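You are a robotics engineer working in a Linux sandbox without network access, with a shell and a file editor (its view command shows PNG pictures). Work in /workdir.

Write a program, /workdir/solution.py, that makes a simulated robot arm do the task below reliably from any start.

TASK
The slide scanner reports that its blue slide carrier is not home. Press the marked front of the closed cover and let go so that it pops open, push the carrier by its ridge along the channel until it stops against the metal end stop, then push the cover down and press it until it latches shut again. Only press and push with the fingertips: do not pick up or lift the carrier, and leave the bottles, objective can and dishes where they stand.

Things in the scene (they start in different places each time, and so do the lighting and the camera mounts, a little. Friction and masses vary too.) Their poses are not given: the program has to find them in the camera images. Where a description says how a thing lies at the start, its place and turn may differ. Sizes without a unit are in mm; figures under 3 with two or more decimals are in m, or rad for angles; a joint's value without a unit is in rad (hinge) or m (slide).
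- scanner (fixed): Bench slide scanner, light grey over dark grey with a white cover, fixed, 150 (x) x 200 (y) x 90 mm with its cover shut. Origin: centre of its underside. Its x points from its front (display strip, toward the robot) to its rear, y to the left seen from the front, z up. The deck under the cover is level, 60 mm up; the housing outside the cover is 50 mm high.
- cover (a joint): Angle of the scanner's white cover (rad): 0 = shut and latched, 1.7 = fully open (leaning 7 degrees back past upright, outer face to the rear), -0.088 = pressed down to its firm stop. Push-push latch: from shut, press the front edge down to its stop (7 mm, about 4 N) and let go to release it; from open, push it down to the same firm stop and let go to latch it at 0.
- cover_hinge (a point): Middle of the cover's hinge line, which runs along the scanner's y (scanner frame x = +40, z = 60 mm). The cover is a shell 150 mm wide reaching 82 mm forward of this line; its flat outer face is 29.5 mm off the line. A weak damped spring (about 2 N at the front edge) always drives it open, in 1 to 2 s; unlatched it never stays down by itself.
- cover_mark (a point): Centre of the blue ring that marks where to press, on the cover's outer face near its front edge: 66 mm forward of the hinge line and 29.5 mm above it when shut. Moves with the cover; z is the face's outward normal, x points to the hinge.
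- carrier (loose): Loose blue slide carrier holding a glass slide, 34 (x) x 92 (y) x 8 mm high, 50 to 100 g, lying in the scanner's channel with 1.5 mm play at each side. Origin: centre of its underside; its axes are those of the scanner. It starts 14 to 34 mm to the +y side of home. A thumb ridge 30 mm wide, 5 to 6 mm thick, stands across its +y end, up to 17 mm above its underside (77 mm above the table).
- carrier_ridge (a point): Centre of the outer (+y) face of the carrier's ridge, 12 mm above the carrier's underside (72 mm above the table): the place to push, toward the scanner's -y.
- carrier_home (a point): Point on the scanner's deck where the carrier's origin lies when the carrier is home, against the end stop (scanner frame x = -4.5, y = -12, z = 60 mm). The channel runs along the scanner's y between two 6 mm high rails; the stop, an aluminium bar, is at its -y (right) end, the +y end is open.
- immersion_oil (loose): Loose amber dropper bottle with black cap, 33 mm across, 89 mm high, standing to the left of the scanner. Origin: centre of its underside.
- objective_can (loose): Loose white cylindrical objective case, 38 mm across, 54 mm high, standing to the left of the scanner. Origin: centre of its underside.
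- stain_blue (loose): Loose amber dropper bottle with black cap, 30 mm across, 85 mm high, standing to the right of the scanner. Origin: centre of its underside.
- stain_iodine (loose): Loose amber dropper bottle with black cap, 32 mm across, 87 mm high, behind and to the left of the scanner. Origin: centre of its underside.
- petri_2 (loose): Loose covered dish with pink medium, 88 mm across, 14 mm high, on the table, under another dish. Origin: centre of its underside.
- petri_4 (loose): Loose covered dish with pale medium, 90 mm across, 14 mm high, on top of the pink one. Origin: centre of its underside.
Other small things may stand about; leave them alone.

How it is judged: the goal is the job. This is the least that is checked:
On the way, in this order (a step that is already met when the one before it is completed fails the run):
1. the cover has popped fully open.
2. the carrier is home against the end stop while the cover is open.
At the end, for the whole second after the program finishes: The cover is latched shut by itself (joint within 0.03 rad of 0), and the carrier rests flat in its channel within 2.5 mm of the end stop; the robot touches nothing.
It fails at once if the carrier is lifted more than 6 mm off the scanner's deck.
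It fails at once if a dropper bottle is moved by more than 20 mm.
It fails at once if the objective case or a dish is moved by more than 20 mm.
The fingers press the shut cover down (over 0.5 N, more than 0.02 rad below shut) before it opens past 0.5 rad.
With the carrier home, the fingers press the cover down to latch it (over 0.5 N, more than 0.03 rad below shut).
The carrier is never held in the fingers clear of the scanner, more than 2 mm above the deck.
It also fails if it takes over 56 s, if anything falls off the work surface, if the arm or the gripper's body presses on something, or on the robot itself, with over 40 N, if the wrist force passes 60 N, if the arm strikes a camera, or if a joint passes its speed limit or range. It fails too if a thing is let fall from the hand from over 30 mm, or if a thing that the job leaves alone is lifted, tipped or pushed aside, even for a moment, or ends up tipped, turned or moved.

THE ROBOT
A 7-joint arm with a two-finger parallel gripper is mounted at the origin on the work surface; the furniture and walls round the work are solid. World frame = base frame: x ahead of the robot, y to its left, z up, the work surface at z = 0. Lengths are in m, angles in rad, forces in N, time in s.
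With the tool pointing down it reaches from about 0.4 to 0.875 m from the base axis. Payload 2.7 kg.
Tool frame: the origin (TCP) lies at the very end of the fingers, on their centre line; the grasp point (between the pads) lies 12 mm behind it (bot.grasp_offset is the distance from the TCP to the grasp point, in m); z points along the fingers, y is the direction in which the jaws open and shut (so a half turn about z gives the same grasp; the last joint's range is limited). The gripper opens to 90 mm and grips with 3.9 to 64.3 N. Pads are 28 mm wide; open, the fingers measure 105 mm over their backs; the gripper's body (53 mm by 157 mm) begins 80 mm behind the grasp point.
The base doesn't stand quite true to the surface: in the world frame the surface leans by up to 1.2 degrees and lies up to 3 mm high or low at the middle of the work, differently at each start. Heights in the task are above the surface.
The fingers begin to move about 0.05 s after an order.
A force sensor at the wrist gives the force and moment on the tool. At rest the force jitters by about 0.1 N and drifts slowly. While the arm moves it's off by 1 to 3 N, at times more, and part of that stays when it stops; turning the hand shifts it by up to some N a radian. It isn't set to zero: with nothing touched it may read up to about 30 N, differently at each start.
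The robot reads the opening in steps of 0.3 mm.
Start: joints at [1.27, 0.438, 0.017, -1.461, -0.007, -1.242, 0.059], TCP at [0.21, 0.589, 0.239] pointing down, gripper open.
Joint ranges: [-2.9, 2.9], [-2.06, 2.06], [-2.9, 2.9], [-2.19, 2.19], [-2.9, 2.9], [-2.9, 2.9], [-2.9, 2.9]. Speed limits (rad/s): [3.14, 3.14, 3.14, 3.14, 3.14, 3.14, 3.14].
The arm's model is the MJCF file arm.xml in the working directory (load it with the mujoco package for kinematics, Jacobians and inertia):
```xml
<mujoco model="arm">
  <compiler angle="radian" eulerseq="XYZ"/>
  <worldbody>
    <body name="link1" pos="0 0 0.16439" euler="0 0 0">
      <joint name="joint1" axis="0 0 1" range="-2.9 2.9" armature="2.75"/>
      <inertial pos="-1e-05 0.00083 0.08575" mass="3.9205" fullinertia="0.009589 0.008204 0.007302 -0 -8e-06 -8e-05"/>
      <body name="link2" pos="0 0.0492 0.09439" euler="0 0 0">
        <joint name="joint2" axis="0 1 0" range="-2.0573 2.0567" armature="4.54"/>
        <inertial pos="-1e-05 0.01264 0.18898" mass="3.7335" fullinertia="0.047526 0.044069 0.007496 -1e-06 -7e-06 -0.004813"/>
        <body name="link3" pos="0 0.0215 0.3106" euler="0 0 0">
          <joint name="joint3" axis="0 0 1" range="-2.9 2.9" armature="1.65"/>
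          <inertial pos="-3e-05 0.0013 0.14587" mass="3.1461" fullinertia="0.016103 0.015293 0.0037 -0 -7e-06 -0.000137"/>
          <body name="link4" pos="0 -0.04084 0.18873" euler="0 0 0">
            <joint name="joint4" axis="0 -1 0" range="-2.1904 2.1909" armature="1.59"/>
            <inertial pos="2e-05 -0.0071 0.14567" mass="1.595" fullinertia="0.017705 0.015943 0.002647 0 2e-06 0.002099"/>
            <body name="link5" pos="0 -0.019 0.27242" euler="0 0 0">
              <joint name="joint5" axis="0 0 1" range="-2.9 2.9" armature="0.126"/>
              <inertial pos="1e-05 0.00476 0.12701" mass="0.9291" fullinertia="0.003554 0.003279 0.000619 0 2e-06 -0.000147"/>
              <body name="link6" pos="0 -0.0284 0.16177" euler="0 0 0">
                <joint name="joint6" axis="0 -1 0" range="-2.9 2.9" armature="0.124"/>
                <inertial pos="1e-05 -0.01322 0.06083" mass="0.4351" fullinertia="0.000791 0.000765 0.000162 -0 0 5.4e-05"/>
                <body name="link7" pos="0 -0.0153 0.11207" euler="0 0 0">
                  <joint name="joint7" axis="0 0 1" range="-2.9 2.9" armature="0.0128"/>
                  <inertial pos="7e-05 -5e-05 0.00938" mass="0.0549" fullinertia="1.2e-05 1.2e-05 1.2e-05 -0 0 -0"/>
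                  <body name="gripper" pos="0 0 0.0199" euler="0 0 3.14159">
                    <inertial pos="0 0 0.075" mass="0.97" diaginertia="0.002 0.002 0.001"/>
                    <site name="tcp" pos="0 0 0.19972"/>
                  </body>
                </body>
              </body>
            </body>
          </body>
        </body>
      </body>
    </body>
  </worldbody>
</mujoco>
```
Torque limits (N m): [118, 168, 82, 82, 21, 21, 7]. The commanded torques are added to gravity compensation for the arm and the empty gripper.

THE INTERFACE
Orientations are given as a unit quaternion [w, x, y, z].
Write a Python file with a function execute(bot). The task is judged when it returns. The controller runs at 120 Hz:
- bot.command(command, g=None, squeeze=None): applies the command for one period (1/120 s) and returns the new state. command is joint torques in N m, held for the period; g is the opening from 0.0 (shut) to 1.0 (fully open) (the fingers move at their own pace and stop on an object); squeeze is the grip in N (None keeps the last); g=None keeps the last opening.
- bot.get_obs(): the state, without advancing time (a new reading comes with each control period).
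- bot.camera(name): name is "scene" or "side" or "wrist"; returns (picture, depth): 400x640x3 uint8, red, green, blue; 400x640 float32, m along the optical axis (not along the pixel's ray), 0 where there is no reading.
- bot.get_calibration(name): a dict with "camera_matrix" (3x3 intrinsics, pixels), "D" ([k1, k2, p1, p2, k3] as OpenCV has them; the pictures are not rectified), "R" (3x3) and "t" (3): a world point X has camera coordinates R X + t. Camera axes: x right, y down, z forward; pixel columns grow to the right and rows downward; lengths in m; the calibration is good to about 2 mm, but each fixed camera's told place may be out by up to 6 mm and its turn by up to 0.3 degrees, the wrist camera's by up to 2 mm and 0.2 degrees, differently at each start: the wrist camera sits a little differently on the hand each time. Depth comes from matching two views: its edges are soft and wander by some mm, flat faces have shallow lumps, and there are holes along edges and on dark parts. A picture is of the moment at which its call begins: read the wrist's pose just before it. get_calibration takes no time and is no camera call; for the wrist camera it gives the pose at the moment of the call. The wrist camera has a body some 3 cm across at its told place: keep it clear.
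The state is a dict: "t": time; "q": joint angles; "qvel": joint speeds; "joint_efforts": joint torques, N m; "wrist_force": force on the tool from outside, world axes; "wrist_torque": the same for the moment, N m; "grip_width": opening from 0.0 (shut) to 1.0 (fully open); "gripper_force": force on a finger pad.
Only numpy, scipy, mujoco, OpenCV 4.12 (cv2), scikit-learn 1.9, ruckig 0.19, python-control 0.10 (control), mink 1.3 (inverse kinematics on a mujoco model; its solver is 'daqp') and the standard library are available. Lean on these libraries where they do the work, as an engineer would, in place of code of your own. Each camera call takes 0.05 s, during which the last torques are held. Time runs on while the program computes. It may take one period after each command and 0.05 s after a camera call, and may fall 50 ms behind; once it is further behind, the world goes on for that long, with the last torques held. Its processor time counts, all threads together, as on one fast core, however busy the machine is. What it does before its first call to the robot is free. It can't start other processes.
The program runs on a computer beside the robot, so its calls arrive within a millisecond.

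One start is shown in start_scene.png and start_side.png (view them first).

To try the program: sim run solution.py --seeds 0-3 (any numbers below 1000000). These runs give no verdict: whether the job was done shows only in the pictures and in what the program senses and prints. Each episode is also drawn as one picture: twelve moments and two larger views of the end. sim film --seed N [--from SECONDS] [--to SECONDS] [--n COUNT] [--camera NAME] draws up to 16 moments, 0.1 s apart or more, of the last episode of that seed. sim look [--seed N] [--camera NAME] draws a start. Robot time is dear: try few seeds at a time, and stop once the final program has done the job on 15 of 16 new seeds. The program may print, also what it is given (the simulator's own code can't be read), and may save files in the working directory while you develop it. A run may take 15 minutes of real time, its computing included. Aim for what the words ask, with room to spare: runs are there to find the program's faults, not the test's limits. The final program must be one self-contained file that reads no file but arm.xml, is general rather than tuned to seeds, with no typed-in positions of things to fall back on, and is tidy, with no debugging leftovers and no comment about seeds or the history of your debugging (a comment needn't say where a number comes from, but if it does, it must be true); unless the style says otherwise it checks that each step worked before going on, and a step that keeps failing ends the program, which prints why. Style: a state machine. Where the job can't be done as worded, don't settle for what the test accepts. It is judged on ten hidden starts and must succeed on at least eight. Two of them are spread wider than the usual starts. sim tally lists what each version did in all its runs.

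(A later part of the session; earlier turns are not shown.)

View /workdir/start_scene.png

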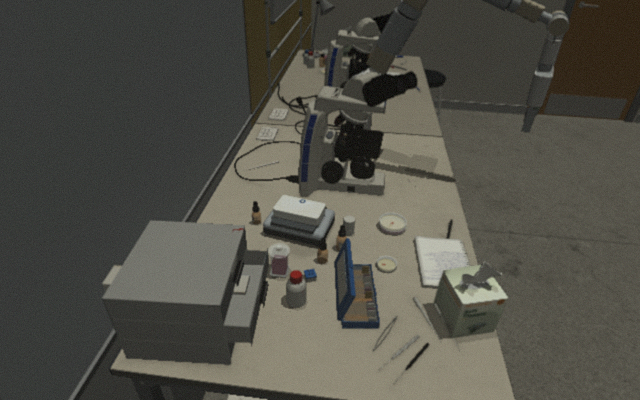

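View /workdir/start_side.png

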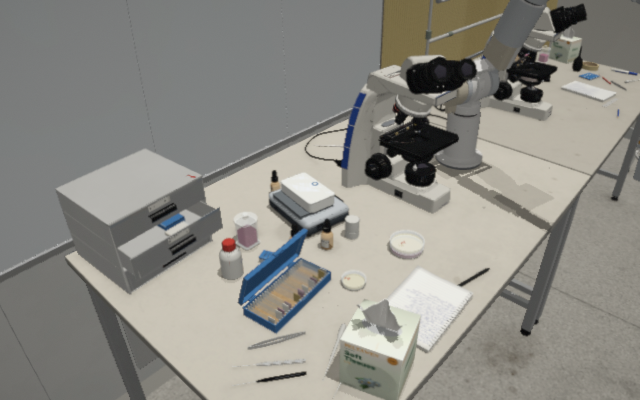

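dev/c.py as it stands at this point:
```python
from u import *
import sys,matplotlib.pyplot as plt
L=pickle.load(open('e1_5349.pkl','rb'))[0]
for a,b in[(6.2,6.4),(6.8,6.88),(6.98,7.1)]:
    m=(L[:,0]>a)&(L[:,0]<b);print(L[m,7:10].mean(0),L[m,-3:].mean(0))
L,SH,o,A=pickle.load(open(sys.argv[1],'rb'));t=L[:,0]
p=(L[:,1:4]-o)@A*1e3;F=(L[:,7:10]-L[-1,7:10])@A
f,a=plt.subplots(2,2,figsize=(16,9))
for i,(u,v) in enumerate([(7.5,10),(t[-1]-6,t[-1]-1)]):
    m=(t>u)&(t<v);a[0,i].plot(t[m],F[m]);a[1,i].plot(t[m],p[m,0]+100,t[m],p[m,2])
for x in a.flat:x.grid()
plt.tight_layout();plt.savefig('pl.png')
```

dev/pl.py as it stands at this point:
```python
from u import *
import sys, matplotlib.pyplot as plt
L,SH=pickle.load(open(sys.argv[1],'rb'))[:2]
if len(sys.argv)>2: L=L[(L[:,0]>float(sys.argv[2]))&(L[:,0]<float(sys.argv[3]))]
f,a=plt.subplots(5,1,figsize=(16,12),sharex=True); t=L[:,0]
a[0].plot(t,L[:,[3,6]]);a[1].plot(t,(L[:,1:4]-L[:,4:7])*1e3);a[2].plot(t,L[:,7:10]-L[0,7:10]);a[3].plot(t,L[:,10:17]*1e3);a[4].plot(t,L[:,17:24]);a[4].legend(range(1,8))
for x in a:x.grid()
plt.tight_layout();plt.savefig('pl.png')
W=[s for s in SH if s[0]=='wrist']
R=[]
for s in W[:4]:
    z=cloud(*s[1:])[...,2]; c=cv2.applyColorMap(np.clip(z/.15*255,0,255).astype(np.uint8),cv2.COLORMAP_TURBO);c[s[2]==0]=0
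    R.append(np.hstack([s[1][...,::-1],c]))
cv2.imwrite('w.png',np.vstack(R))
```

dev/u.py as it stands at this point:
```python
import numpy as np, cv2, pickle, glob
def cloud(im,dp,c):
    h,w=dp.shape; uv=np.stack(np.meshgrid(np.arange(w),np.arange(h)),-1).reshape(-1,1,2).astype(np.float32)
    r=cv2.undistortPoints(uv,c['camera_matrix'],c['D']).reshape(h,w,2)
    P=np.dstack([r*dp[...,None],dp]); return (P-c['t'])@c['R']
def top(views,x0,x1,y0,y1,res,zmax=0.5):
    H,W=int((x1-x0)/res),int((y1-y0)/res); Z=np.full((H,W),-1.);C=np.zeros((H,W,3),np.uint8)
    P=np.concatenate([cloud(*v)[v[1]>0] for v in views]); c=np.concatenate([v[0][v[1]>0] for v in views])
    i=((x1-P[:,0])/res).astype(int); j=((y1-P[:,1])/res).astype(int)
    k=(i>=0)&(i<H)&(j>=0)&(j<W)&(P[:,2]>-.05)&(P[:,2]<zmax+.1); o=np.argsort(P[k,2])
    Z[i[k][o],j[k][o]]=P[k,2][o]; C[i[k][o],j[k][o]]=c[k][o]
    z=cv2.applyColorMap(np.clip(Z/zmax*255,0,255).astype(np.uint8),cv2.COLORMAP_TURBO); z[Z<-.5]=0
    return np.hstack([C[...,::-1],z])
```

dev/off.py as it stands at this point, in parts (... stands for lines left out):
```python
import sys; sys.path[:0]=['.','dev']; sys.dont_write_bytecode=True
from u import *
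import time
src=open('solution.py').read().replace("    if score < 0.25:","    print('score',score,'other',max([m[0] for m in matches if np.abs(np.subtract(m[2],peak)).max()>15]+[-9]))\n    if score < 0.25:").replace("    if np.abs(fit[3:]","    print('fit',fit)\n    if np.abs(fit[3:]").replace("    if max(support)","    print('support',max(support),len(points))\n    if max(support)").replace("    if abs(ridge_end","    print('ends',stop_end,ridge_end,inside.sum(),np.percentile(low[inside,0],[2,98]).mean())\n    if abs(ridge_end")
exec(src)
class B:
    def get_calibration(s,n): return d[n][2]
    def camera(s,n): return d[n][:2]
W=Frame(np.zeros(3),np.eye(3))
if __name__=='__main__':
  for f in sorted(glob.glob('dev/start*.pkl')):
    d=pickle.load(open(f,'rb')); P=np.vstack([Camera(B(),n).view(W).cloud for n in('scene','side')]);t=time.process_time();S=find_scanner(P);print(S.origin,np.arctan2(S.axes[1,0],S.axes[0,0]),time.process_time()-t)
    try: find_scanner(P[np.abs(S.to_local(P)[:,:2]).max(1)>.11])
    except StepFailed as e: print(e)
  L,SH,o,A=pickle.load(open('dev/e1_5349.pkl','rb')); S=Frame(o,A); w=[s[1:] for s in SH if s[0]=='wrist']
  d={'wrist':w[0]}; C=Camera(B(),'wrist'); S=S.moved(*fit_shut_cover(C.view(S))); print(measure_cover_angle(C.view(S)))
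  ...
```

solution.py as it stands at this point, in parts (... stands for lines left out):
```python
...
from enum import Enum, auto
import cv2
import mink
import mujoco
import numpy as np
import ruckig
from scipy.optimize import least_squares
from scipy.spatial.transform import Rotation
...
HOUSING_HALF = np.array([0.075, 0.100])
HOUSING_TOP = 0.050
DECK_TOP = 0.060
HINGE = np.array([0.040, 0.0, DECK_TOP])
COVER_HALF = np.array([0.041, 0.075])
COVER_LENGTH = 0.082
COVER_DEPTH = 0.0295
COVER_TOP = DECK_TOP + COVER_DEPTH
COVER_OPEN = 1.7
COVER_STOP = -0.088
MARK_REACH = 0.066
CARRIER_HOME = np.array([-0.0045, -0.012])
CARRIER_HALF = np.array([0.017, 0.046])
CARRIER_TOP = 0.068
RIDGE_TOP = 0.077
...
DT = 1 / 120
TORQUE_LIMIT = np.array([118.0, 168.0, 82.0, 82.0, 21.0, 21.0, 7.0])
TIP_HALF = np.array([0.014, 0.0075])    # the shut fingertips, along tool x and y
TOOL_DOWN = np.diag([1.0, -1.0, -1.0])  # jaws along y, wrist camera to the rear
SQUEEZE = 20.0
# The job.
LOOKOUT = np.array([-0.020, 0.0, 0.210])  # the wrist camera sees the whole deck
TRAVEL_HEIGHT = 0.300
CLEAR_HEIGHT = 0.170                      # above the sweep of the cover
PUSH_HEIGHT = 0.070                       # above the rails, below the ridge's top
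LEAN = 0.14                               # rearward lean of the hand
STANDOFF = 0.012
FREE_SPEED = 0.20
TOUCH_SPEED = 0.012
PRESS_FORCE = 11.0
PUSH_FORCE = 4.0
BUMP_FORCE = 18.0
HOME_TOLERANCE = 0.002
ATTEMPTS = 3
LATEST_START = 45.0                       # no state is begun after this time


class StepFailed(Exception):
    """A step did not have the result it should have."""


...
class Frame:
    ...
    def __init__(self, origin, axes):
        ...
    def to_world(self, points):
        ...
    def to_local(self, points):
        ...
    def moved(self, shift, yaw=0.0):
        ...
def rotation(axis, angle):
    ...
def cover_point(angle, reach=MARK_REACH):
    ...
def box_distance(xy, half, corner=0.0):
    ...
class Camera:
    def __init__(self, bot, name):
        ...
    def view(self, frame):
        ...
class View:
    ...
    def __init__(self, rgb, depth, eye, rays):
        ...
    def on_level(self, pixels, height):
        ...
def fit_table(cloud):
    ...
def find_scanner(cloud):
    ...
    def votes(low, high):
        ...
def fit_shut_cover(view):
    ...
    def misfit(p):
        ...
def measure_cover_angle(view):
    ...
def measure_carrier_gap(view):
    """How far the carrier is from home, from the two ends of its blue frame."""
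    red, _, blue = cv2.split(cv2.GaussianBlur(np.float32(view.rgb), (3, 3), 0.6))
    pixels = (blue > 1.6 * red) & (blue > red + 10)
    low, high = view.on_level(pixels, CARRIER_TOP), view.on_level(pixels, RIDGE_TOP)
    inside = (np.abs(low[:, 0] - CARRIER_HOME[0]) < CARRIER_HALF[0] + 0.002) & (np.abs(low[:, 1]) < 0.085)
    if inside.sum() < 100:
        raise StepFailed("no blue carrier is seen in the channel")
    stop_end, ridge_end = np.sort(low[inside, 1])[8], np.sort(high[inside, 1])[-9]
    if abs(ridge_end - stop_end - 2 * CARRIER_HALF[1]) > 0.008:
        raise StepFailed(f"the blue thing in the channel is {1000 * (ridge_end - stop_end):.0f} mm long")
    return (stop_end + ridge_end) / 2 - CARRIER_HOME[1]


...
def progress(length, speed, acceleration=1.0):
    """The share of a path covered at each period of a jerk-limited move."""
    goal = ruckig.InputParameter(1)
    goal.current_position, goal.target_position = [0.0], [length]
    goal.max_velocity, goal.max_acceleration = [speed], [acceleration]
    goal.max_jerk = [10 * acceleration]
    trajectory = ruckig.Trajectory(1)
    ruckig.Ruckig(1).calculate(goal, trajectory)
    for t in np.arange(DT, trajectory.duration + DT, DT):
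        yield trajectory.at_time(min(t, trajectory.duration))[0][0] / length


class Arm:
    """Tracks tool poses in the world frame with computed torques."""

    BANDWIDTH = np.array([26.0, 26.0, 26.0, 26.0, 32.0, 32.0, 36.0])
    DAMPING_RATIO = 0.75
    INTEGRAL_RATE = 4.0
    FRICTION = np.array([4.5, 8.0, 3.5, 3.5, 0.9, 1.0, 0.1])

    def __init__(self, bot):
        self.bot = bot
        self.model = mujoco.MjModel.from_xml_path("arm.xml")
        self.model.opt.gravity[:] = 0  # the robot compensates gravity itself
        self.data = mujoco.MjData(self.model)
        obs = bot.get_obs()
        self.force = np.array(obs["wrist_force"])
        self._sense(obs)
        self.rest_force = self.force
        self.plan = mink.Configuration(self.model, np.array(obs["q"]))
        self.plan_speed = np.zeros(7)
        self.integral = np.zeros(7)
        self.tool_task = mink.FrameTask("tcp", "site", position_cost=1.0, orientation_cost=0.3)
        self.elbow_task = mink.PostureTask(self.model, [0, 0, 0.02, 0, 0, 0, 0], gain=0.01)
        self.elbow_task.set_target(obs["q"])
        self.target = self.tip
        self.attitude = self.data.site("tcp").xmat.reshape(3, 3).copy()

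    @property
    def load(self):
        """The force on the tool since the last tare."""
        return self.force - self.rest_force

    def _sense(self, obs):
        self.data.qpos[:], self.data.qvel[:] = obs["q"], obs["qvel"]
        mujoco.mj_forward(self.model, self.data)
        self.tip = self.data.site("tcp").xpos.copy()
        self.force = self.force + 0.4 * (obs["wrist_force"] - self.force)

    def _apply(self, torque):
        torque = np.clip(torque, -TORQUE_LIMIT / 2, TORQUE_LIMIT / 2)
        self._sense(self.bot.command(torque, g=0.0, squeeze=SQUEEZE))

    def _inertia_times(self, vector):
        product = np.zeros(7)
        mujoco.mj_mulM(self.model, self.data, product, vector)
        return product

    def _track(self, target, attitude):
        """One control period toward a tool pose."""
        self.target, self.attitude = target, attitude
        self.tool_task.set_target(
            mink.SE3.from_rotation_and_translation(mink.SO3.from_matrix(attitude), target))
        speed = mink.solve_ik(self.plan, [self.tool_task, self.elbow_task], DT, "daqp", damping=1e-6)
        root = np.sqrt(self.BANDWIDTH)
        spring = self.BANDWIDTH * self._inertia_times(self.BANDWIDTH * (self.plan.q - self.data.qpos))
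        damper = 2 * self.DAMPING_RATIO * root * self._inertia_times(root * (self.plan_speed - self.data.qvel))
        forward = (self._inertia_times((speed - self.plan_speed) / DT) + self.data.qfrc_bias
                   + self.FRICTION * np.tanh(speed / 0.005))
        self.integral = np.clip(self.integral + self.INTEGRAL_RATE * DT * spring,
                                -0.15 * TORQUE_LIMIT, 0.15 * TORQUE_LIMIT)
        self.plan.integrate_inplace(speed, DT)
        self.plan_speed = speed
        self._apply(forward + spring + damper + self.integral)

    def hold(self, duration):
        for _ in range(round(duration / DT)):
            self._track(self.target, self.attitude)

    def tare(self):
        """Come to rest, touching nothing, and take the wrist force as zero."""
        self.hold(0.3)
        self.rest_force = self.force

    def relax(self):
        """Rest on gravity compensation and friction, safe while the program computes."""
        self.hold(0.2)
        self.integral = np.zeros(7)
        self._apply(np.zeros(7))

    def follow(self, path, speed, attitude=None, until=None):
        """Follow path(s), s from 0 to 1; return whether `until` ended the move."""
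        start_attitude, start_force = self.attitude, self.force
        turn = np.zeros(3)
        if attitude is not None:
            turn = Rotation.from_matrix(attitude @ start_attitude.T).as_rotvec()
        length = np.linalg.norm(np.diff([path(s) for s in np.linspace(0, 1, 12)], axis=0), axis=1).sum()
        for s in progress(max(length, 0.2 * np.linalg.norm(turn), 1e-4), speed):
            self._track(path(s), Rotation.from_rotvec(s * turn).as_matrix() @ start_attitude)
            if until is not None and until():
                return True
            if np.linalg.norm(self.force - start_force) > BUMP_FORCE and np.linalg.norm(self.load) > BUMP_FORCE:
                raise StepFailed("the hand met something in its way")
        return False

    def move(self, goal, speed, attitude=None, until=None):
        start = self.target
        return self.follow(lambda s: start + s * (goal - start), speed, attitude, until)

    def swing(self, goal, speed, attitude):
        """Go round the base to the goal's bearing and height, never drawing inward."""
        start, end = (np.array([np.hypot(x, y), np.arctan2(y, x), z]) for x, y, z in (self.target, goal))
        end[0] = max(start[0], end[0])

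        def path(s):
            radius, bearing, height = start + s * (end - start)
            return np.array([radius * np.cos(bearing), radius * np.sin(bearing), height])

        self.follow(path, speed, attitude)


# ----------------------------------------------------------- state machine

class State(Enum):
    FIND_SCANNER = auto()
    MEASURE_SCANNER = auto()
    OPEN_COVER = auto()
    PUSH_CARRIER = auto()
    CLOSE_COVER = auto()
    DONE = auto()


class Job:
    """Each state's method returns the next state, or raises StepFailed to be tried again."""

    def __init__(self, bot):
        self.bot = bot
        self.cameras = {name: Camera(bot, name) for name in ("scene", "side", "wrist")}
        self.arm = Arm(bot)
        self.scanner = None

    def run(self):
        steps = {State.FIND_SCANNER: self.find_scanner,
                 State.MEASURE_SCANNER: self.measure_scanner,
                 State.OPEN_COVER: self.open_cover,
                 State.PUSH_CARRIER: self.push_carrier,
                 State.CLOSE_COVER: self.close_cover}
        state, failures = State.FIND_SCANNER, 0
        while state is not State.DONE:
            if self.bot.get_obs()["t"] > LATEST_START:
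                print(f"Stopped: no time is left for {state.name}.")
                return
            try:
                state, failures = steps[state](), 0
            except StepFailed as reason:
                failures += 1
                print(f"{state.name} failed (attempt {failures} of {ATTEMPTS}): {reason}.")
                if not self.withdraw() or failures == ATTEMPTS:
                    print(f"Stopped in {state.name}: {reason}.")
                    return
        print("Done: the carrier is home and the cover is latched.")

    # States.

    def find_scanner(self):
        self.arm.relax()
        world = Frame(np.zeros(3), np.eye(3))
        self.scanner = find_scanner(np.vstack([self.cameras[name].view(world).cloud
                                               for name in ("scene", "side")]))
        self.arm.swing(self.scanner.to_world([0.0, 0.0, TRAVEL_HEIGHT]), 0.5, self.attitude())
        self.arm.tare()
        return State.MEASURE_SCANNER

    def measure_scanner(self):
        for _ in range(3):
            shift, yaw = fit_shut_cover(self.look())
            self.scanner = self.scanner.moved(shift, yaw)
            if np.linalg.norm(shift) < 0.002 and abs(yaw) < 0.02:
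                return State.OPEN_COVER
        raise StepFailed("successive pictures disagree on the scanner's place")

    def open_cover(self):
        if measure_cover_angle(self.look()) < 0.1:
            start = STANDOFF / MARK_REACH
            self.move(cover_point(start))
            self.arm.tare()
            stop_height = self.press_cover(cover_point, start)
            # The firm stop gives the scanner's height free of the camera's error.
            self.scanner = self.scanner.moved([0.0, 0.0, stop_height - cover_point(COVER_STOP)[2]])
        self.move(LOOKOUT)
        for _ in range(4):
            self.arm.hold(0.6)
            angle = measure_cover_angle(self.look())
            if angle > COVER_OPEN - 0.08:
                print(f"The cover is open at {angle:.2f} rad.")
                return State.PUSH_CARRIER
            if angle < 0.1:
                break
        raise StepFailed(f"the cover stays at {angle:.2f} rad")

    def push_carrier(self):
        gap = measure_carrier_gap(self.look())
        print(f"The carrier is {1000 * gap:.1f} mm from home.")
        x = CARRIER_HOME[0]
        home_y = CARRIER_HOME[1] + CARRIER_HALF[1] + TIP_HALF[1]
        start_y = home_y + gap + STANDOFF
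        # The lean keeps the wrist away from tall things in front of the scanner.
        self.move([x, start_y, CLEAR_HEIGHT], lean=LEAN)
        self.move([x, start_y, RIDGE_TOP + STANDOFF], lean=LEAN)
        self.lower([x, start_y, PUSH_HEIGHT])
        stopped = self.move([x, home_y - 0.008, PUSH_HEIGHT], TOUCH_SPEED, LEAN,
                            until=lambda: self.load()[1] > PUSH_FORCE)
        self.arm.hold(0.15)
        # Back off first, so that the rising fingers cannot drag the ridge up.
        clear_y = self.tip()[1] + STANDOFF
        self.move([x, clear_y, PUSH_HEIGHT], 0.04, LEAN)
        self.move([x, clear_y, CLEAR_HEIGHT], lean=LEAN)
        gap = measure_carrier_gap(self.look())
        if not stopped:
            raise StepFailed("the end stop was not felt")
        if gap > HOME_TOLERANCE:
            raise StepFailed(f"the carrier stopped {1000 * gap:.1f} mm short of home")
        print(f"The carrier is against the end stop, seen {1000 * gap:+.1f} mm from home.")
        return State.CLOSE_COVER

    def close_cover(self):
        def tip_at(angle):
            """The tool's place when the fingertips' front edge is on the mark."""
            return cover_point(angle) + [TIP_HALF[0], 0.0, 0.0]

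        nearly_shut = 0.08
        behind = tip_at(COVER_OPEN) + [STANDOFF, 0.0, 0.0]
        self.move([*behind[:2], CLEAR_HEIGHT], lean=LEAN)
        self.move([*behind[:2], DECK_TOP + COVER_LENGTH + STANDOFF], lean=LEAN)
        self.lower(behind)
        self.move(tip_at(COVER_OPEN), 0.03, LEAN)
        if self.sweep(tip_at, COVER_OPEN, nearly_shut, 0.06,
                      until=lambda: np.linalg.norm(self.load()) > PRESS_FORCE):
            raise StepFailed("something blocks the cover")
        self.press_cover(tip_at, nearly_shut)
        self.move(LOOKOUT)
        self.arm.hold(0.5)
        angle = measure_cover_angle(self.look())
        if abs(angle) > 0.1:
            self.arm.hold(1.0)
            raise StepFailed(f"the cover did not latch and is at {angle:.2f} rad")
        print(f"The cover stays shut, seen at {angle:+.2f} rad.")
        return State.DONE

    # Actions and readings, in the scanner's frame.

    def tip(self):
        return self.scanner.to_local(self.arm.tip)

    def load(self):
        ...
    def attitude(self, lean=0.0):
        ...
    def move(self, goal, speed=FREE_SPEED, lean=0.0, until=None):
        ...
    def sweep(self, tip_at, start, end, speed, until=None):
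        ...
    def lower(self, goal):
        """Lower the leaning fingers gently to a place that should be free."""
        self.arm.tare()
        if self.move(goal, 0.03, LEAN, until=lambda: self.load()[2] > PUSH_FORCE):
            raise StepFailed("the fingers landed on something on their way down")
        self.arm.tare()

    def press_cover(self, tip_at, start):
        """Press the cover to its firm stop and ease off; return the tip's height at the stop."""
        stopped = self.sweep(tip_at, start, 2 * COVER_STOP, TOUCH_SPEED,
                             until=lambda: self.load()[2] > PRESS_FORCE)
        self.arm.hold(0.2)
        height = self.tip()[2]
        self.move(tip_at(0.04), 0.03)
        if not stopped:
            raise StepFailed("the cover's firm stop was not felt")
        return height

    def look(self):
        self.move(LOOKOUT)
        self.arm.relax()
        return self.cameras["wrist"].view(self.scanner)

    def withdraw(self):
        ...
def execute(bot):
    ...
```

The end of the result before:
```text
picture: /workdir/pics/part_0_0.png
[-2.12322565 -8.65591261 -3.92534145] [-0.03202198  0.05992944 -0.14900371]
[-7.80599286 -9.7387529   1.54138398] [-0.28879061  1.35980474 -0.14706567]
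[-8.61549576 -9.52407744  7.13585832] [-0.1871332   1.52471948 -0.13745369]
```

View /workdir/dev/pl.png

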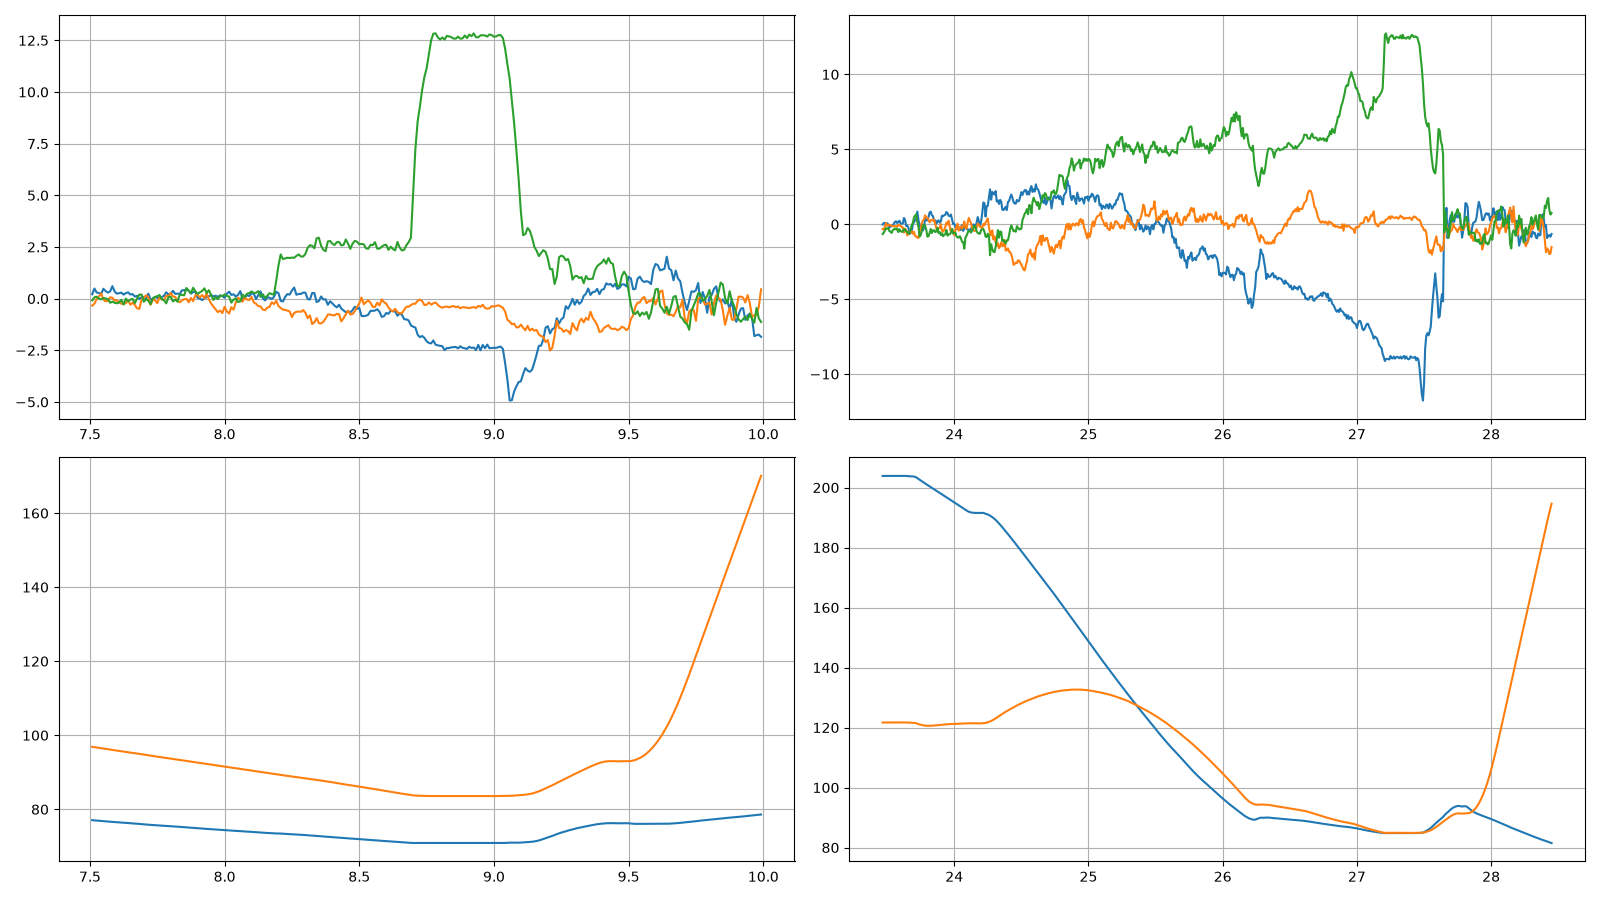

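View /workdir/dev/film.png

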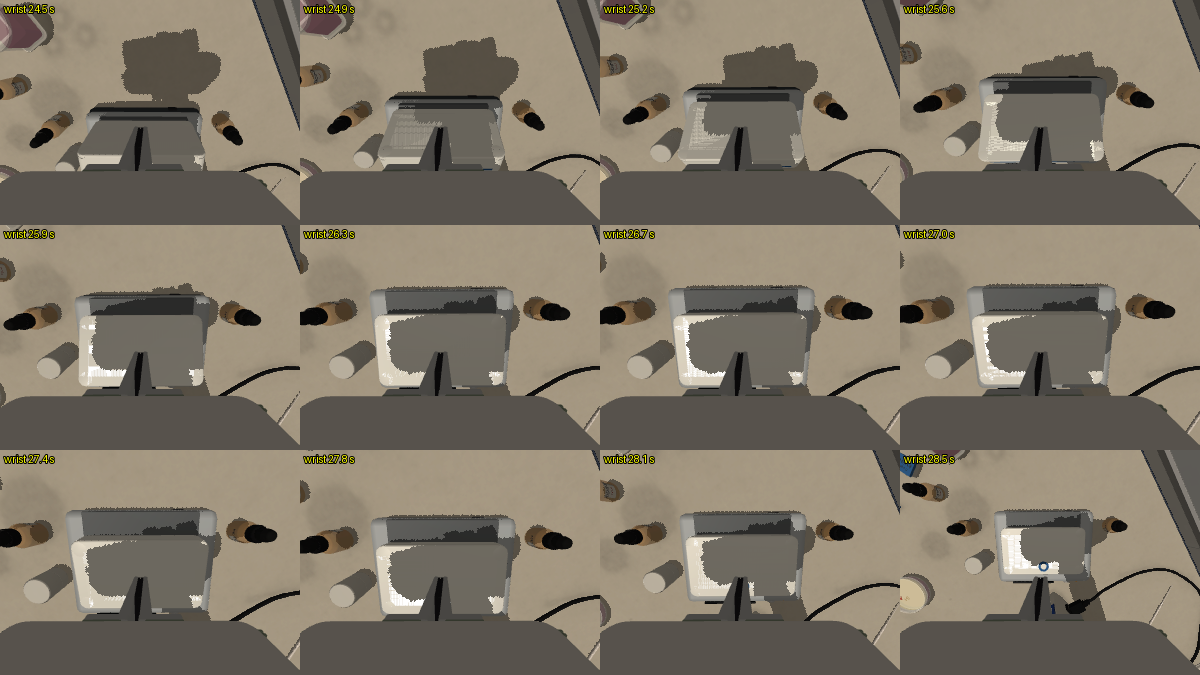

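```bash
cd /workdir; python - <<'E'
s=open('solution.py').read()
def rep(a,b):
    global s
    assert s.count(a)==1,a
    s=s.replace(a,b)
rep('''            """The tool's place when the fingertips' front edge is on the mark."""
            return cover_point(angle) + [TIP_HALF[0], 0.0, 0.0]
''','''            """The fingertips' front edge starts on the mark and their centre ends on it.

            They creep forward on the way, so their friction helps the cover down.
            """
            return cover_point(angle) + [TIP_HALF[0] * np.sin(angle - nearly_shut), 0.0, 0.0]
''')
rep('''    def close_cover(self):
''','''    def close_cover(self):
        nearly_shut = 0.08

''')
rep('''        nearly_shut = 0.08
        behind''','''        behind''')
rep("self.press_cover(tip_at, nearly_shut)","self.press_cover(nearly_shut)")
rep("self.press_cover(cover_point, start)","self.press_cover(start)")
rep('''    def press_cover(self, tip_at, start):
        """Press the cover to its firm stop and ease off; return the tip's height at the stop."""
        stopped = self.sweep(tip_at, start, 2 * COVER_STOP, TOUCH_SPEED,
                             until=lambda: self.load()[2] > PRESS_FORCE)
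''','''    def press_cover(self, start):
        """Press the mark down to the firm stop and ease off; return the tip's height at the stop."""
        def at_stop():
            hinge_moment = np.cross(self.tip() - HINGE, self.load())[1]
            return hinge_moment > PRESS_FORCE * MARK_REACH

        stopped = self.sweep(cover_point, start, 2 * COVER_STOP, TOUCH_SPEED, until=at_stop)
''')
rep("self.move(tip_at(0.04), 0.03)","self.move(cover_point(0.04), 0.03)")
rep("PRESS_FORCE = 11.0","PRESS_FORCE = 10.0")
open('solution.py','w').write(s)
E
cat > dev/off2.py <<'E'
import sys; sys.path[:0]=['dev']
exec(open('dev/off.py').read().split("if __name__")[0])
for f in sys.argv[1:]:
    L,SH,o,A=pickle.load(open(f,'rb')); S=Frame(o,A); print(f)
    for s in SH[4:]:
        d={'wrist':s[1:]}; v=Camera(B(),'wrist').view(S); a=measure_cover_angle(v); print('angle',a)
        if a>1.5: print('gap',measure_carrier_gap(v))
E
python dev/off2.py dev/r_514_231.pkl
cat solution.py dev/wrap.py > dev/run2.py; sim run dev/run2.py --seeds 8; cd dev; python c.py $(ls -t r_*.pkl | head -1); cp pl.png pl2.png;  python pl.py $(ls -t r_*.pkl | head -1); cd ..; sim film --seed 8 --from 7 --to 27 --n 6 --camera side; cp $(ls -t pics/* | head -1) dev/film.png
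```

View /workdir/dev/pl2.png

View /workdir/dev/film.png

```text
dev/r_514_231.pkl
support 3349.491573853442 3691
angle 0.031999999999999945
support 2094.629397514666 2573
angle 1.651999999999999
ends -0.024741764044792926 0.06535001253831219 841 -0.005954765429250279
gap 0.03230412424675963
support 2097.8613679738746 2594
angle 1.651999999999999
ends -0.02474193822434427 0.06534986197627478 842 -0.005958604236896265
gap 0.03230396187596525
support 2080.5527154166493 2564
angle 1.651999999999999
ends -0.05651532309007305 0.03301329108701554 775 -0.006058662041467141
gap 0.0002489839984712444
support 3380.4776927449757 3723
angle 0.02199999999999995
seed 8: ran (30.19 s, 0.34 s of it while the program computed)
  peaks (forces smoothed over 0.04 s; joint_speed as a share of its limit): {'wrist_N': 12.53, 'joint_speed': 0.26}
  printed:
       fit_shut_cover [-0.0029  0.0012  0.0036 -0.0923]
       fit_shut_cover [ 0.0002 -0.0002  0.0001  0.0026]
       press_cover [0.0813]
    The cover is open at 1.63 rad.
    The carrier is 21.2 mm from home.
       contact at [-4.8 41.1 70. ]
    The carrier is against the end stop, seen +0.6 mm from home.
       press_cover [0.0837]
    The cover stays shut, seen at +0.04 rad.
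    Done: the carrier is home and the cover is latched.
    dev/r_522_108.pkl yaw -0.09
seed 8 drawn, picture: /workdir/pics/film_7_8.png
1 run
[-2.12322565 -8.65591261 -3.92534145] [-0.03202198  0.05992944 -0.14900371]
[-7.80599286 -9.7387529   1.54138398] [-0.28879061  1.35980474 -0.14706567]
[-8.61549576 -9.52407744  7.13585832] [-0.1871332   1.52471948 -0.13745369]
picture: /workdir/pics/part_1_8.png
```

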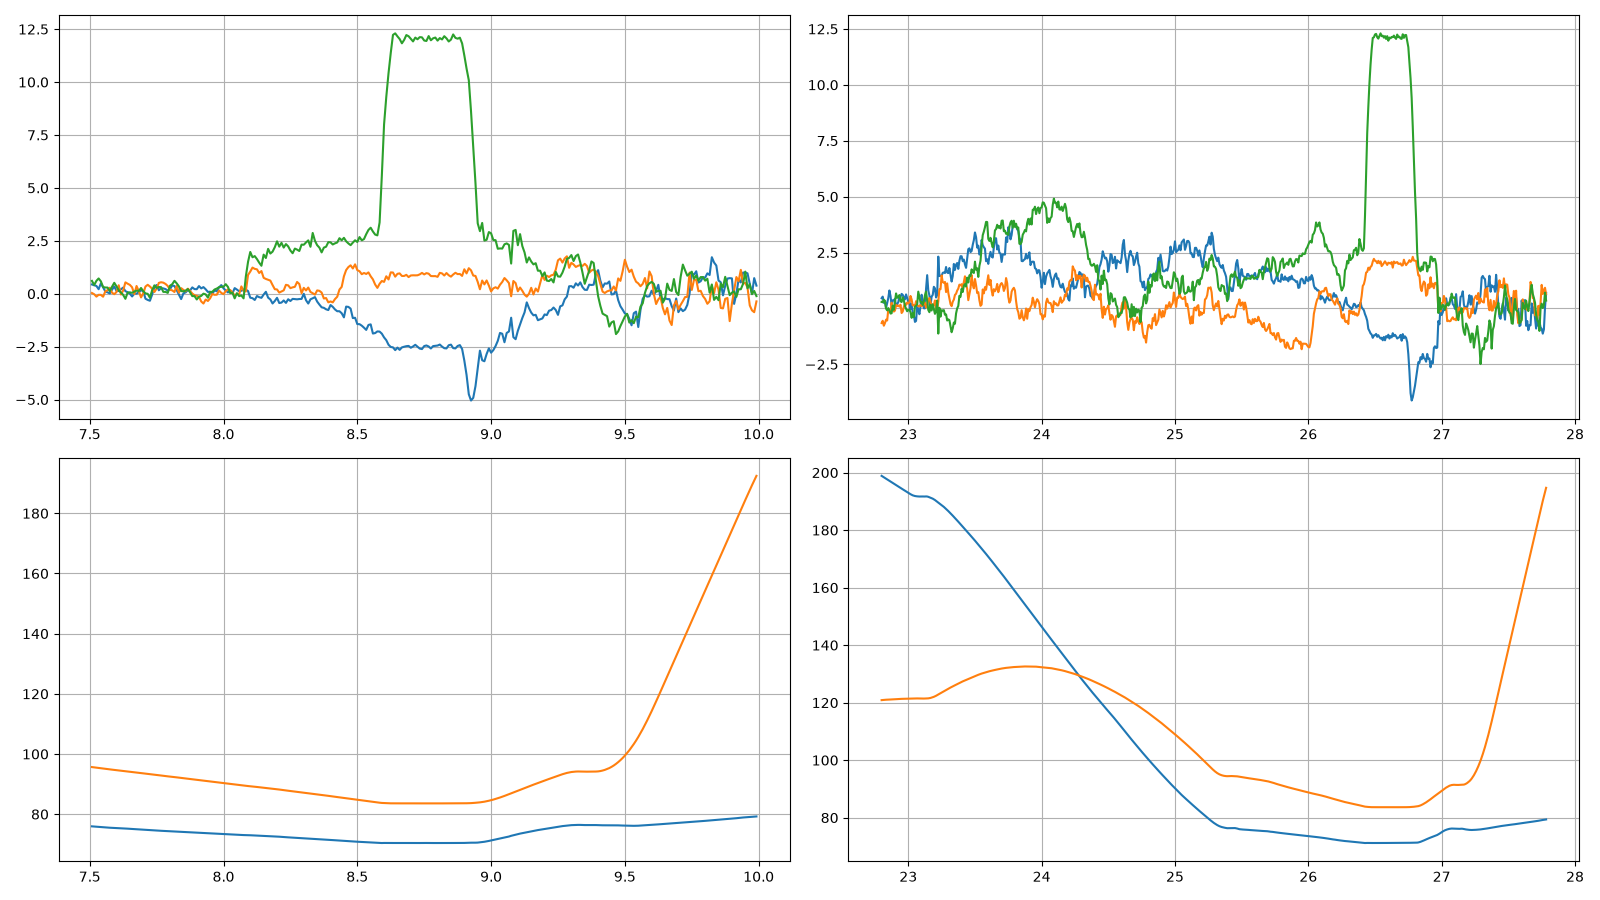

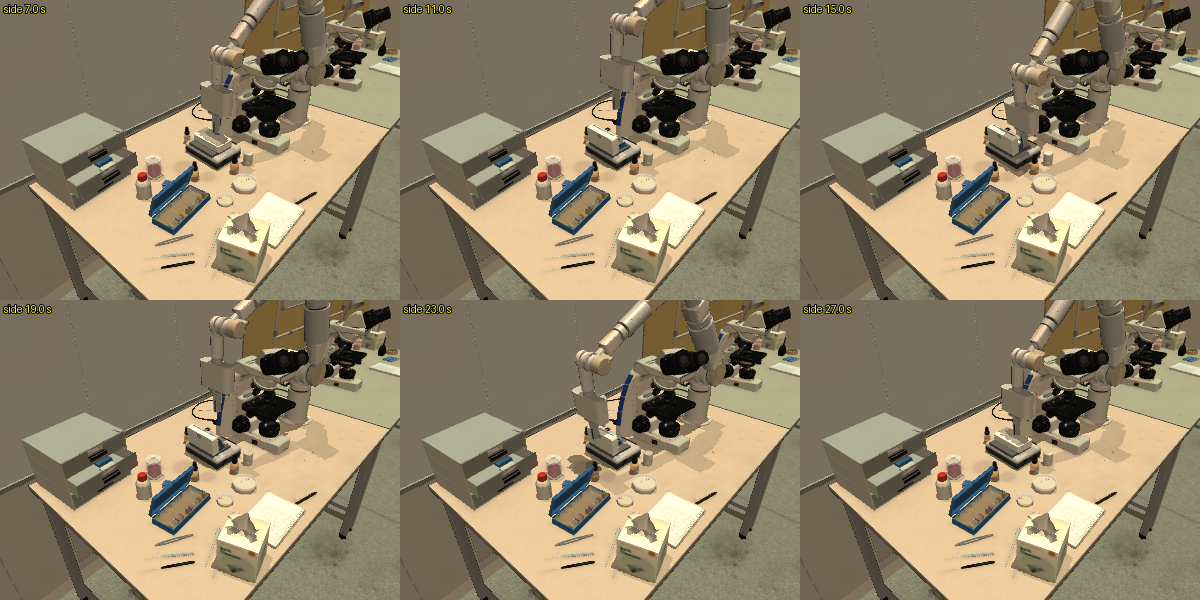

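```bash
cd /workdir; python - <<'E'
s=open('solution.py').read()
def rep(a,b):
    global s
    assert s.count(a)==1,a
    s=s.replace(a,b)
def between(a,b,new):
    global s
    i,j=s.index(a),s.index(b); s=s[:i]+new+s[j:]
between("    def open_cover(self):","    def push_carrier(self):",'''    def open_cover(self):
        if measure_cover_angle(self.look()) < ANGLE_TOLERANCE:
            start = STANDOFF / MARK_REACH
            self.move(cover_point(start))
            self.arm.tare()
            rise = self.press_cover(start) - cover_point(COVER_STOP)[2]
            if abs(rise) > 0.006:
                raise StepFailed(f"the press stopped {1000 * rise:+.1f} mm from the height of the firm stop")
            # The firm stop gives the scanner's height free of the camera's error.
            self.scanner = self.scanner.moved([0.0, 0.0, rise])
            self.camera_error -= rise
        angle = self.settled_cover_angle()
        if angle < COVER_OPEN - ANGLE_TOLERANCE:
            raise StepFailed(f"the cover stays at {angle:.2f} rad")
        print(f"The cover is open, seen at {angle:.2f} rad.")
        return State.PUSH_CARRIER

''')
between("    def close_cover(self):","    # Actions and readings",'''    def close_cover(self):
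        if measure_cover_angle(self.look()) > ANGLE_TOLERANCE:
            self.fold_cover()
            self.press_cover(NEARLY_SHUT)
        angle = self.settled_cover_angle()
        if angle > ANGLE_TOLERANCE:
            raise StepFailed(f"the cover did not latch and is at {angle:.2f} rad")
        print(f"The cover stays shut, seen at {angle:+.2f} rad.")
        return State.DONE

''')
rep('''    def press_cover(self, start):''','''    def fold_cover(self):
        """Reach behind the open cover and push it round until it is nearly shut."""
        def tip_at(angle):
            # The fingertips' front edge starts on the mark and their centre ends on it.
            # They creep forward on the way, so their friction helps the cover down.
            return cover_point(angle) + [TIP_HALF[0] * np.sin(angle - NEARLY_SHUT), 0.0, 0.0]

        behind = tip_at(COVER_OPEN) + [STANDOFF, 0.0, 0.0]
        self.move([*behind[:2], CLEAR_HEIGHT], lean=LEAN)
        self.move([*behind[:2], DECK_TOP + COVER_LENGTH + STANDOFF], lean=LEAN)
        self.lower(behind)
        self.move(tip_at(COVER_OPEN), GENTLE_SPEED, LEAN)
        if self.sweep(tip_at, COVER_OPEN, NEARLY_SHUT, FOLD_SPEED,
                      until=lambda: np.linalg.norm(self.load()) > BLOCKED_FORCE):
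            raise StepFailed("something blocks the cover")

    def press_cover(self, start):''')
rep('''        return self.cameras["wrist"].view(self.scanner)
''','''        return self.cameras["wrist"].view(self.scanner.moved([0.0, 0.0, self.camera_error]))

    def settled_cover_angle(self):
        """Leave the cover to itself and watch until it has stopped moving."""
        angle = measure_cover_angle(self.look())
        for _ in range(6):
            self.arm.hold(0.2)
            previous, angle = angle, measure_cover_angle(self.look())
            if abs(angle - previous) < 0.025:
                return angle
        raise StepFailed("the cover does not come to rest")
''')
rep('''        self.scanner = None
''','''        self.scanner = None
        self.camera_error = 0.0  # how much too high the wrist camera sees things
''')
rep("start_attitude, start_force = self.attitude, self.force","start_attitude, start_load = self.attitude, np.linalg.norm(self.load)")
rep("if np.linalg.norm(self.force - start_force) > BUMP_FORCE and np.linalg.norm(self.load) > BUMP_FORCE:","if np.linalg.norm(self.load) > start_load + BUMP_FORCE:")
rep("BUMP_FORCE = 18.0\n","BLOCKED_FORCE = 14.0\nBUMP_FORCE = 22.0\nANGLE_TOLERANCE = 0.1\n")
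rep("FREE_SPEED = 0.20\n","NEARLY_SHUT = 0.08                        # cover angle at which the latching press begins\nTRAVEL_SPEED = 0.50\nFREE_SPEED = 0.20\nFOLD_SPEED = 0.06\nGENTLE_SPEED = 0.03\n")
rep("TRAVEL_HEIGHT]), 0.5,","TRAVEL_HEIGHT]), TRAVEL_SPEED,")
rep("PUSH_HEIGHT], 0.04, LEAN","PUSH_HEIGHT], GENTLE_SPEED, LEAN")
rep("self.move(goal, 0.03, LEAN","self.move(goal, GENTLE_SPEED, LEAN")
rep("self.move(cover_point(0.04), 0.03)","self.move(cover_point(NEARLY_SHUT / 2), GENTLE_SPEED)")
rep("LATEST_START = 45.0","LATEST_START = 44.0")
open('solution.py','w').write(s)
E
cat solution.py dev/wrap.py > dev/run2.py
cat > dev/f1.py <<'E'
# fault: the first opening press and the first push end early
_sw=Job.sweep; n=[0,0]
def sw(s,tip_at,a,b,v,until=None):
    if b<0:
        n[0]+=1
        if n[0]==FAULT: until=lambda:s.tip()[2]<(.0885 if FAULT==1 else .093)
    return _sw(s,tip_at,a,b,v,until)
Job.sweep=sw
_m2=Job.move
def m2(s,goal,speed=FREE_SPEED,lean=0.,until=None):
    if speed==TOUCH_SPEED and FAULT==1:
        n[1]+=1
        if n[1]==1: until=lambda:s.tip()[1]<.0455
    return _m2(s,goal,speed,lean,until)
Job.move=m2
E
(cat dev/run2.py; echo FAULT=1; cat dev/f1.py) > dev/fault1.py; (cat dev/run2.py; echo FAULT=2; cat dev/f1.py) > dev/fault2.py
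sim run dev/fault1.py --seeds 11; sim run dev/fault2.py --seeds 9; python dev/off2.py $(ls -t dev/r_*.pkl | head -2) | grep -v support; cd dev;  python - <<'E'
from u import *
R=[]
for f in sorted(glob.glob('r_*.pkl')):
    L,SH,o,A=pickle.load(open(f,'rb'))
    W=[s for s in SH if s[0]=='wrist' and (abs(((cloud(*s[1:])-o)@A)[90:130,260:360,2]-.14)<.01).sum()>1500]
    R.append(np.hstack([cv2.resize(s[1][130:220,230:400,::-1],None,fx=3.5,fy=3.5) for s in (W[1],W[-1])]))
cv2.imwrite('w.png',np.vstack(R))
E
```

View /workdir/dev/w.png

```text
seed 11: ran (44.18 s, 0.35 s of it while the program computed)
  peaks (forces smoothed over 0.04 s; joint_speed as a share of its limit): {'wrist_N': 12.19, 'joint_speed': 0.26}
  printed:
       fit_shut_cover [-0.008  -0.0067 -0.0021  0.0269]
       fit_shut_cover [ 0.0001 -0.0003  0.0001 -0.0011]
       press_cover [0.0885]
    OPEN_COVER failed (attempt 1 of 3): the cover stays at 0.00 rad.
       press_cover [0.0782]
    The cover is open, seen at 1.69 rad.
    The carrier is 32.4 mm from home.
       contact at [-4.5 45.5 70. ]
    PUSH_CARRIER failed (attempt 1 of 3): the carrier stopped 2.5 mm short of home.
    The carrier is 2.5 mm from home.
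       contact at [-5.3 42.8 70. ]
    The carrier is against the end stop, seen +0.7 mm from home.
       press_cover [0.0838]
    The cover stays shut, seen at +0.00 rad.
    Done: the carrier is home and the cover is latched.
    dev/r_509_311.pkl yaw -0.59
seed 11 drawn, picture: /workdir/pics/film_8_11.png
1 run
seed 9: ran (40.66 s, 0.31 s of it while the program computed)
  peaks (forces smoothed over 0.04 s; joint_speed as a share of its limit): {'wrist_N': 11.7, 'joint_speed': 0.27}
  printed:
       fit_shut_cover [-0.005  -0.0042  0.0062 -0.0119]
       fit_shut_cover [-0.0004 -0.      0.0001 -0.0016]
       press_cover [0.0828]
    The cover is open, seen at 1.68 rad.
    The carrier is 31.8 mm from home.
       contact at [-4.7 42.2 70. ]
    The carrier is against the end stop, seen +0.2 mm from home.
       press_cover [0.0929]
    CLOSE_COVER failed (attempt 1 of 3): the cover did not latch and is at 1.68 rad.
       press_cover [0.0836]
    The cover stays shut, seen at +0.00 rad.
    Done: the carrier is home and the cover is latched.
    dev/r_594_178.pkl yaw -0.10
seed 9 drawn, picture: /workdir/pics/film_9_9.png
1 run
dev/r_594_178.pkl
angle 0.011999999999999955
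angle 1.4019999999999992
angle 1.661999999999999
ends -0.024739191896437893 0.06447005105755811 652 -0.005911310988279346
gap 0.031865429580560115
angle 1.661999999999999
ends -0.024738880140482845 0.06447035562846214 651 -0.0059112110620765344
gap 0.031865737743989646
angle 1.661999999999999
ends -0.0247387603720988 0.06447048244931496 649 -0.005914417704441388
gap 0.03186586103860808
angle 1.661999999999999
ends -0.056491435163350104 0.032961752461985974 656 -0.006022615074045493
gap 0.00023515864931793543
angle 1.661999999999999
ends -0.056493357016557555 0.032960007820129755 654 -0.006022561185411236
gap 0.00023332540178610042
angle 1.4019999999999992
angle 1.661999999999999
ends -0.056463939276490016 0.03297477203957145 628 -0.006361252069771406
gap 0.00025541638154071705
angle 1.661999999999999
ends -0.056463724216146816 0.03297494440989707 629 -0.0063616210923151855
gap 0.00025561009687512584
angle 1.661999999999999
ends -0.056463729933679506 0.032974948024366166 628 -0.006361724795737107
gap 0.0002556090453433302
angle 0.011999999999999955
angle 0.011999999999999955
dev/r_509_311.pkl
angle 0.011999999999999955
angle 0.011999999999999955
angle 0.011999999999999955
angle 0.011999999999999955
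angle 1.4219999999999993
angle 1.671999999999999
ends -0.02446228266088847 0.06540908120670666 807 -0.006181320283620686
gap 0.0324733992729091
angle 1.671999999999999
ends -0.02447434213248089 0.06539793718456677 813 -0.006176197502234853
gap 0.03246179752604294
angle 1.671999999999999
ends -0.024474460361004955 0.06539782596477013 814 -0.006179984341643465
gap 0.032461682801882594
angle 1.671999999999999
ends -0.054837498251955906 0.035748529292487355 782 -0.006058915208194176
gap 0.0024555155202657247
angle 1.671999999999999
ends -0.0548259415908002 0.035782618219909634 785 -0.005831388770792755
gap 0.0024783383145547157
angle 1.671999999999999
ends -0.056254893498422213 0.033709575577747584 765 -0.005976793811370822
gap 0.0007273410396626857
angle 1.671999999999999
ends -0.05624916265495525 0.03375287956160355 770 -0.005978733790135024
gap 0.0007518584533241501
angle 0.011999999999999955
angle 0.011999999999999955
```

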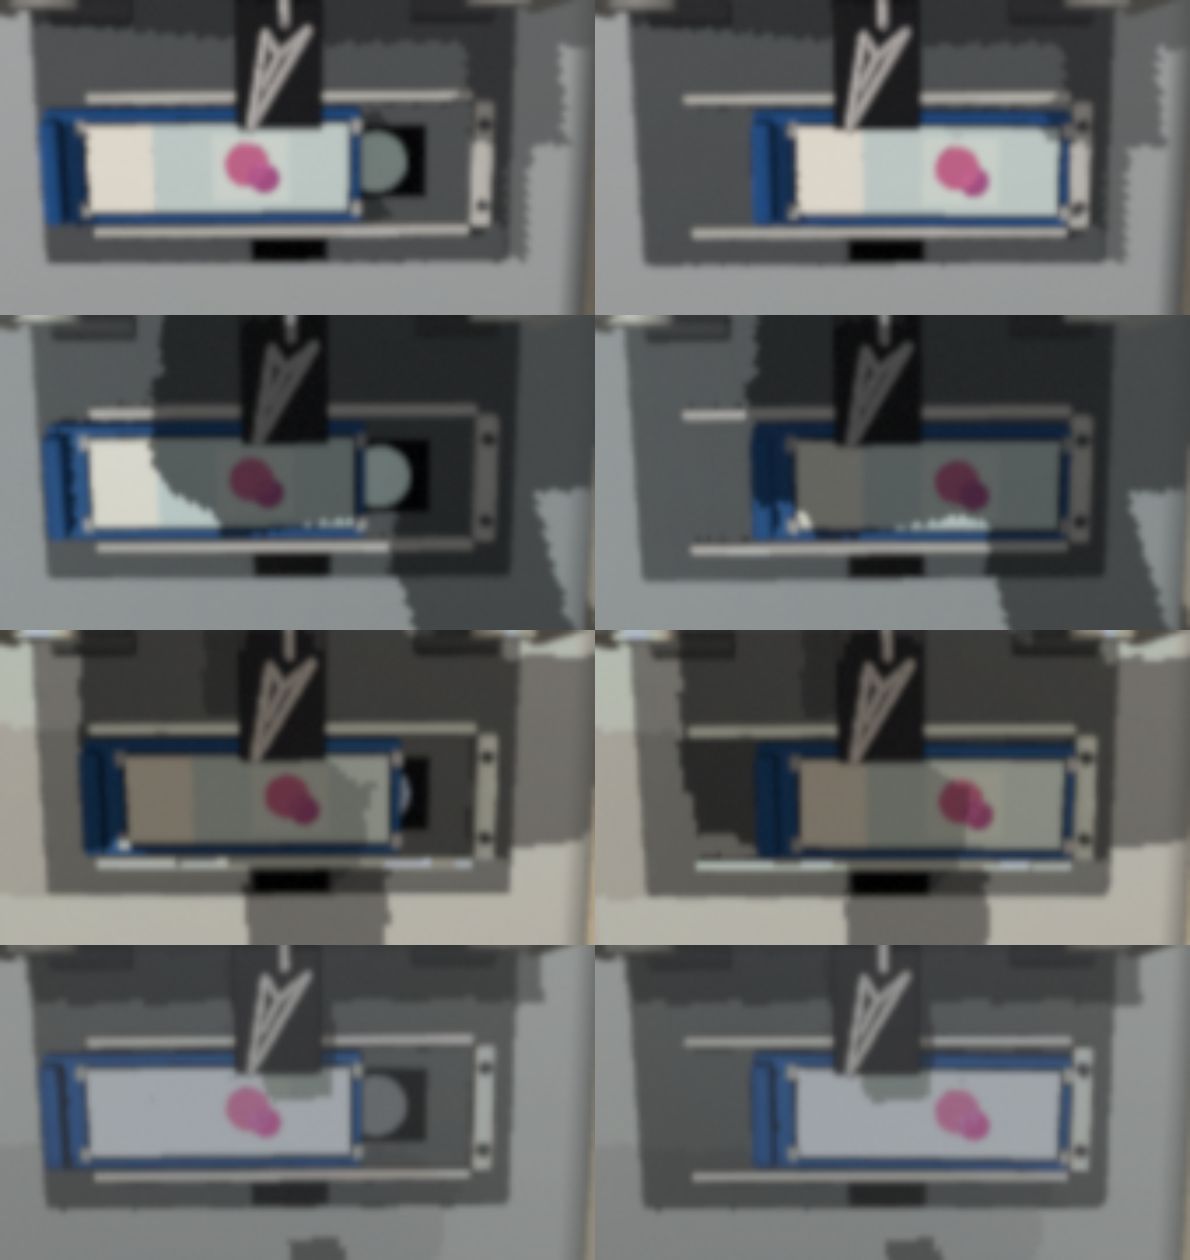

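```bash
cd /workdir; cp solution.py dev/old.py; python - <<'E'
s=open('solution.py').read()
def rep(a,b):
    global s
    assert s.count(a)==1,a
    s=s.replace(a,b)
def between(a,b,new):
    global s
    i,j=s.index(a),s.index(b); s=s[:i]+new+s[j:]
between("    def open_cover(self):","    def push_carrier(self):",'''    def open_cover(self):
        stop_height = expected_height = cover_point(COVER_STOP)[2]
        if measure_cover_angle(self.look()) < ANGLE_TOLERANCE:
            start = STANDOFF / MARK_REACH
            self.move(cover_point(start))
            self.arm.tare()
            stop_height = self.press_cover(start)
        angle = self.settled_cover_angle()
        if angle < COVER_OPEN - ANGLE_TOLERANCE:
            raise StepFailed(f"the cover stays at {angle:.2f} rad")
        print(f"The cover is open, seen at {angle:.2f} rad.")
        # The firm stop gives the scanner's height free of the camera's error.
        self.camera_error = expected_height - stop_height
        self.scanner = self.scanner.moved([0.0, 0.0, -self.camera_error])
        return State.PUSH_CARRIER

''')
between("    red, _, blue = cv2.split","    low, high = view.on_level",'''    rgb = cv2.GaussianBlur(np.float32(view.rgb), (3, 3), 0.6) + 1
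    housing = rgb[view.valid & np.all(np.abs(view.points[..., :2]) < HOUSING_HALF, axis=-1)]
    rgb /= np.median(housing / housing[:, 1:2], axis=0)  # the grey scanner shows the light's tint
    pixels = rgb[..., 2] > 1.15 * np.maximum(rgb[..., 0], rgb[..., 1]) + 7
''')
open('solution.py','w').write(s)
E
cat > dev/col.py <<'E'
import sys; sys.path[:0]=['.','dev']; sys.dont_write_bytecode=True
from u import *
import old, solution as new
class B:
    def get_calibration(s,n): return d[2]
    def camera(s,n): return d[:2]
V=[]
for f in sorted(glob.glob('dev/r_*.pkl')):
    L,SH,o,A=pickle.load(open(f,'rb')); W=[]
    for s in SH[2:]:
        d=s[1:]; v=new.Camera(B(),'wrist').view(new.Frame(o,A))
        if new.measure_cover_angle(v)>1.6: W.append(v)
    V+=[W[0],W[-1]]
for name,g,add in [('as is',1,0),('dark',.5,0),('bright',1.6,0),('warm',[1.15,1,.75],0),('cold',[.8,1,1.2],0),('glare30',1,30),('glare60',1,60)]:
    for m in (old,new):
        r=[]
        for v in V:
            k=v.rgb; v.rgb=np.clip(k*np.array(g,float)+add+np.random.randn(*k.shape)*2,0,255).astype(np.uint8)
            try: r.append('%5.1f'%(1e3*m.measure_carrier_gap(v)))
            except m.StepFailed: r.append(' FAIL')
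            v.rgb=k
        print('%-8s %-8s'%(name,m.__name__),*r)
E
python dev/col.py
```

```text
as is    old       32.5   0.8  32.3   0.2  21.2   0.6  31.9   0.3
as is    solution  32.6   0.9  32.4   0.4  21.3   0.3  31.7   0.0
dark     old       32.4   0.8  32.3   0.3  21.2   0.5  31.9   0.2
dark     solution  32.5   0.9  33.4   0.7  21.5   0.4  31.9   0.3
bright   old       32.5   0.8  32.3   0.2  21.2   0.6  31.9   0.3
bright   solution  32.7   1.0  32.4   0.3  20.9   0.4  31.7   0.1
warm     old       32.5  FAIL  33.4   1.6  22.4   2.1  FAIL  FAIL
warm     solution  32.6   0.9  32.4   0.3  21.3   0.3  32.1  -0.0
cold     old       FAIL  FAIL  FAIL  FAIL  20.2  FAIL  FAIL  FAIL
cold     solution  32.6   0.9  32.4   0.3  21.3   0.3  31.7   0.1
glare30  old       32.3   0.8  32.6   2.5  21.4   1.6  33.7  FAIL
glare30  solution  32.6   0.8  32.8   0.3  21.2   0.4  32.1   0.1
glare60  old       32.6  FAIL  FAIL  FAIL  FAIL  FAIL  FAIL  FAIL
glare60  solution  32.5   0.6  33.8   3.0  21.5   0.4  31.9   0.2
```

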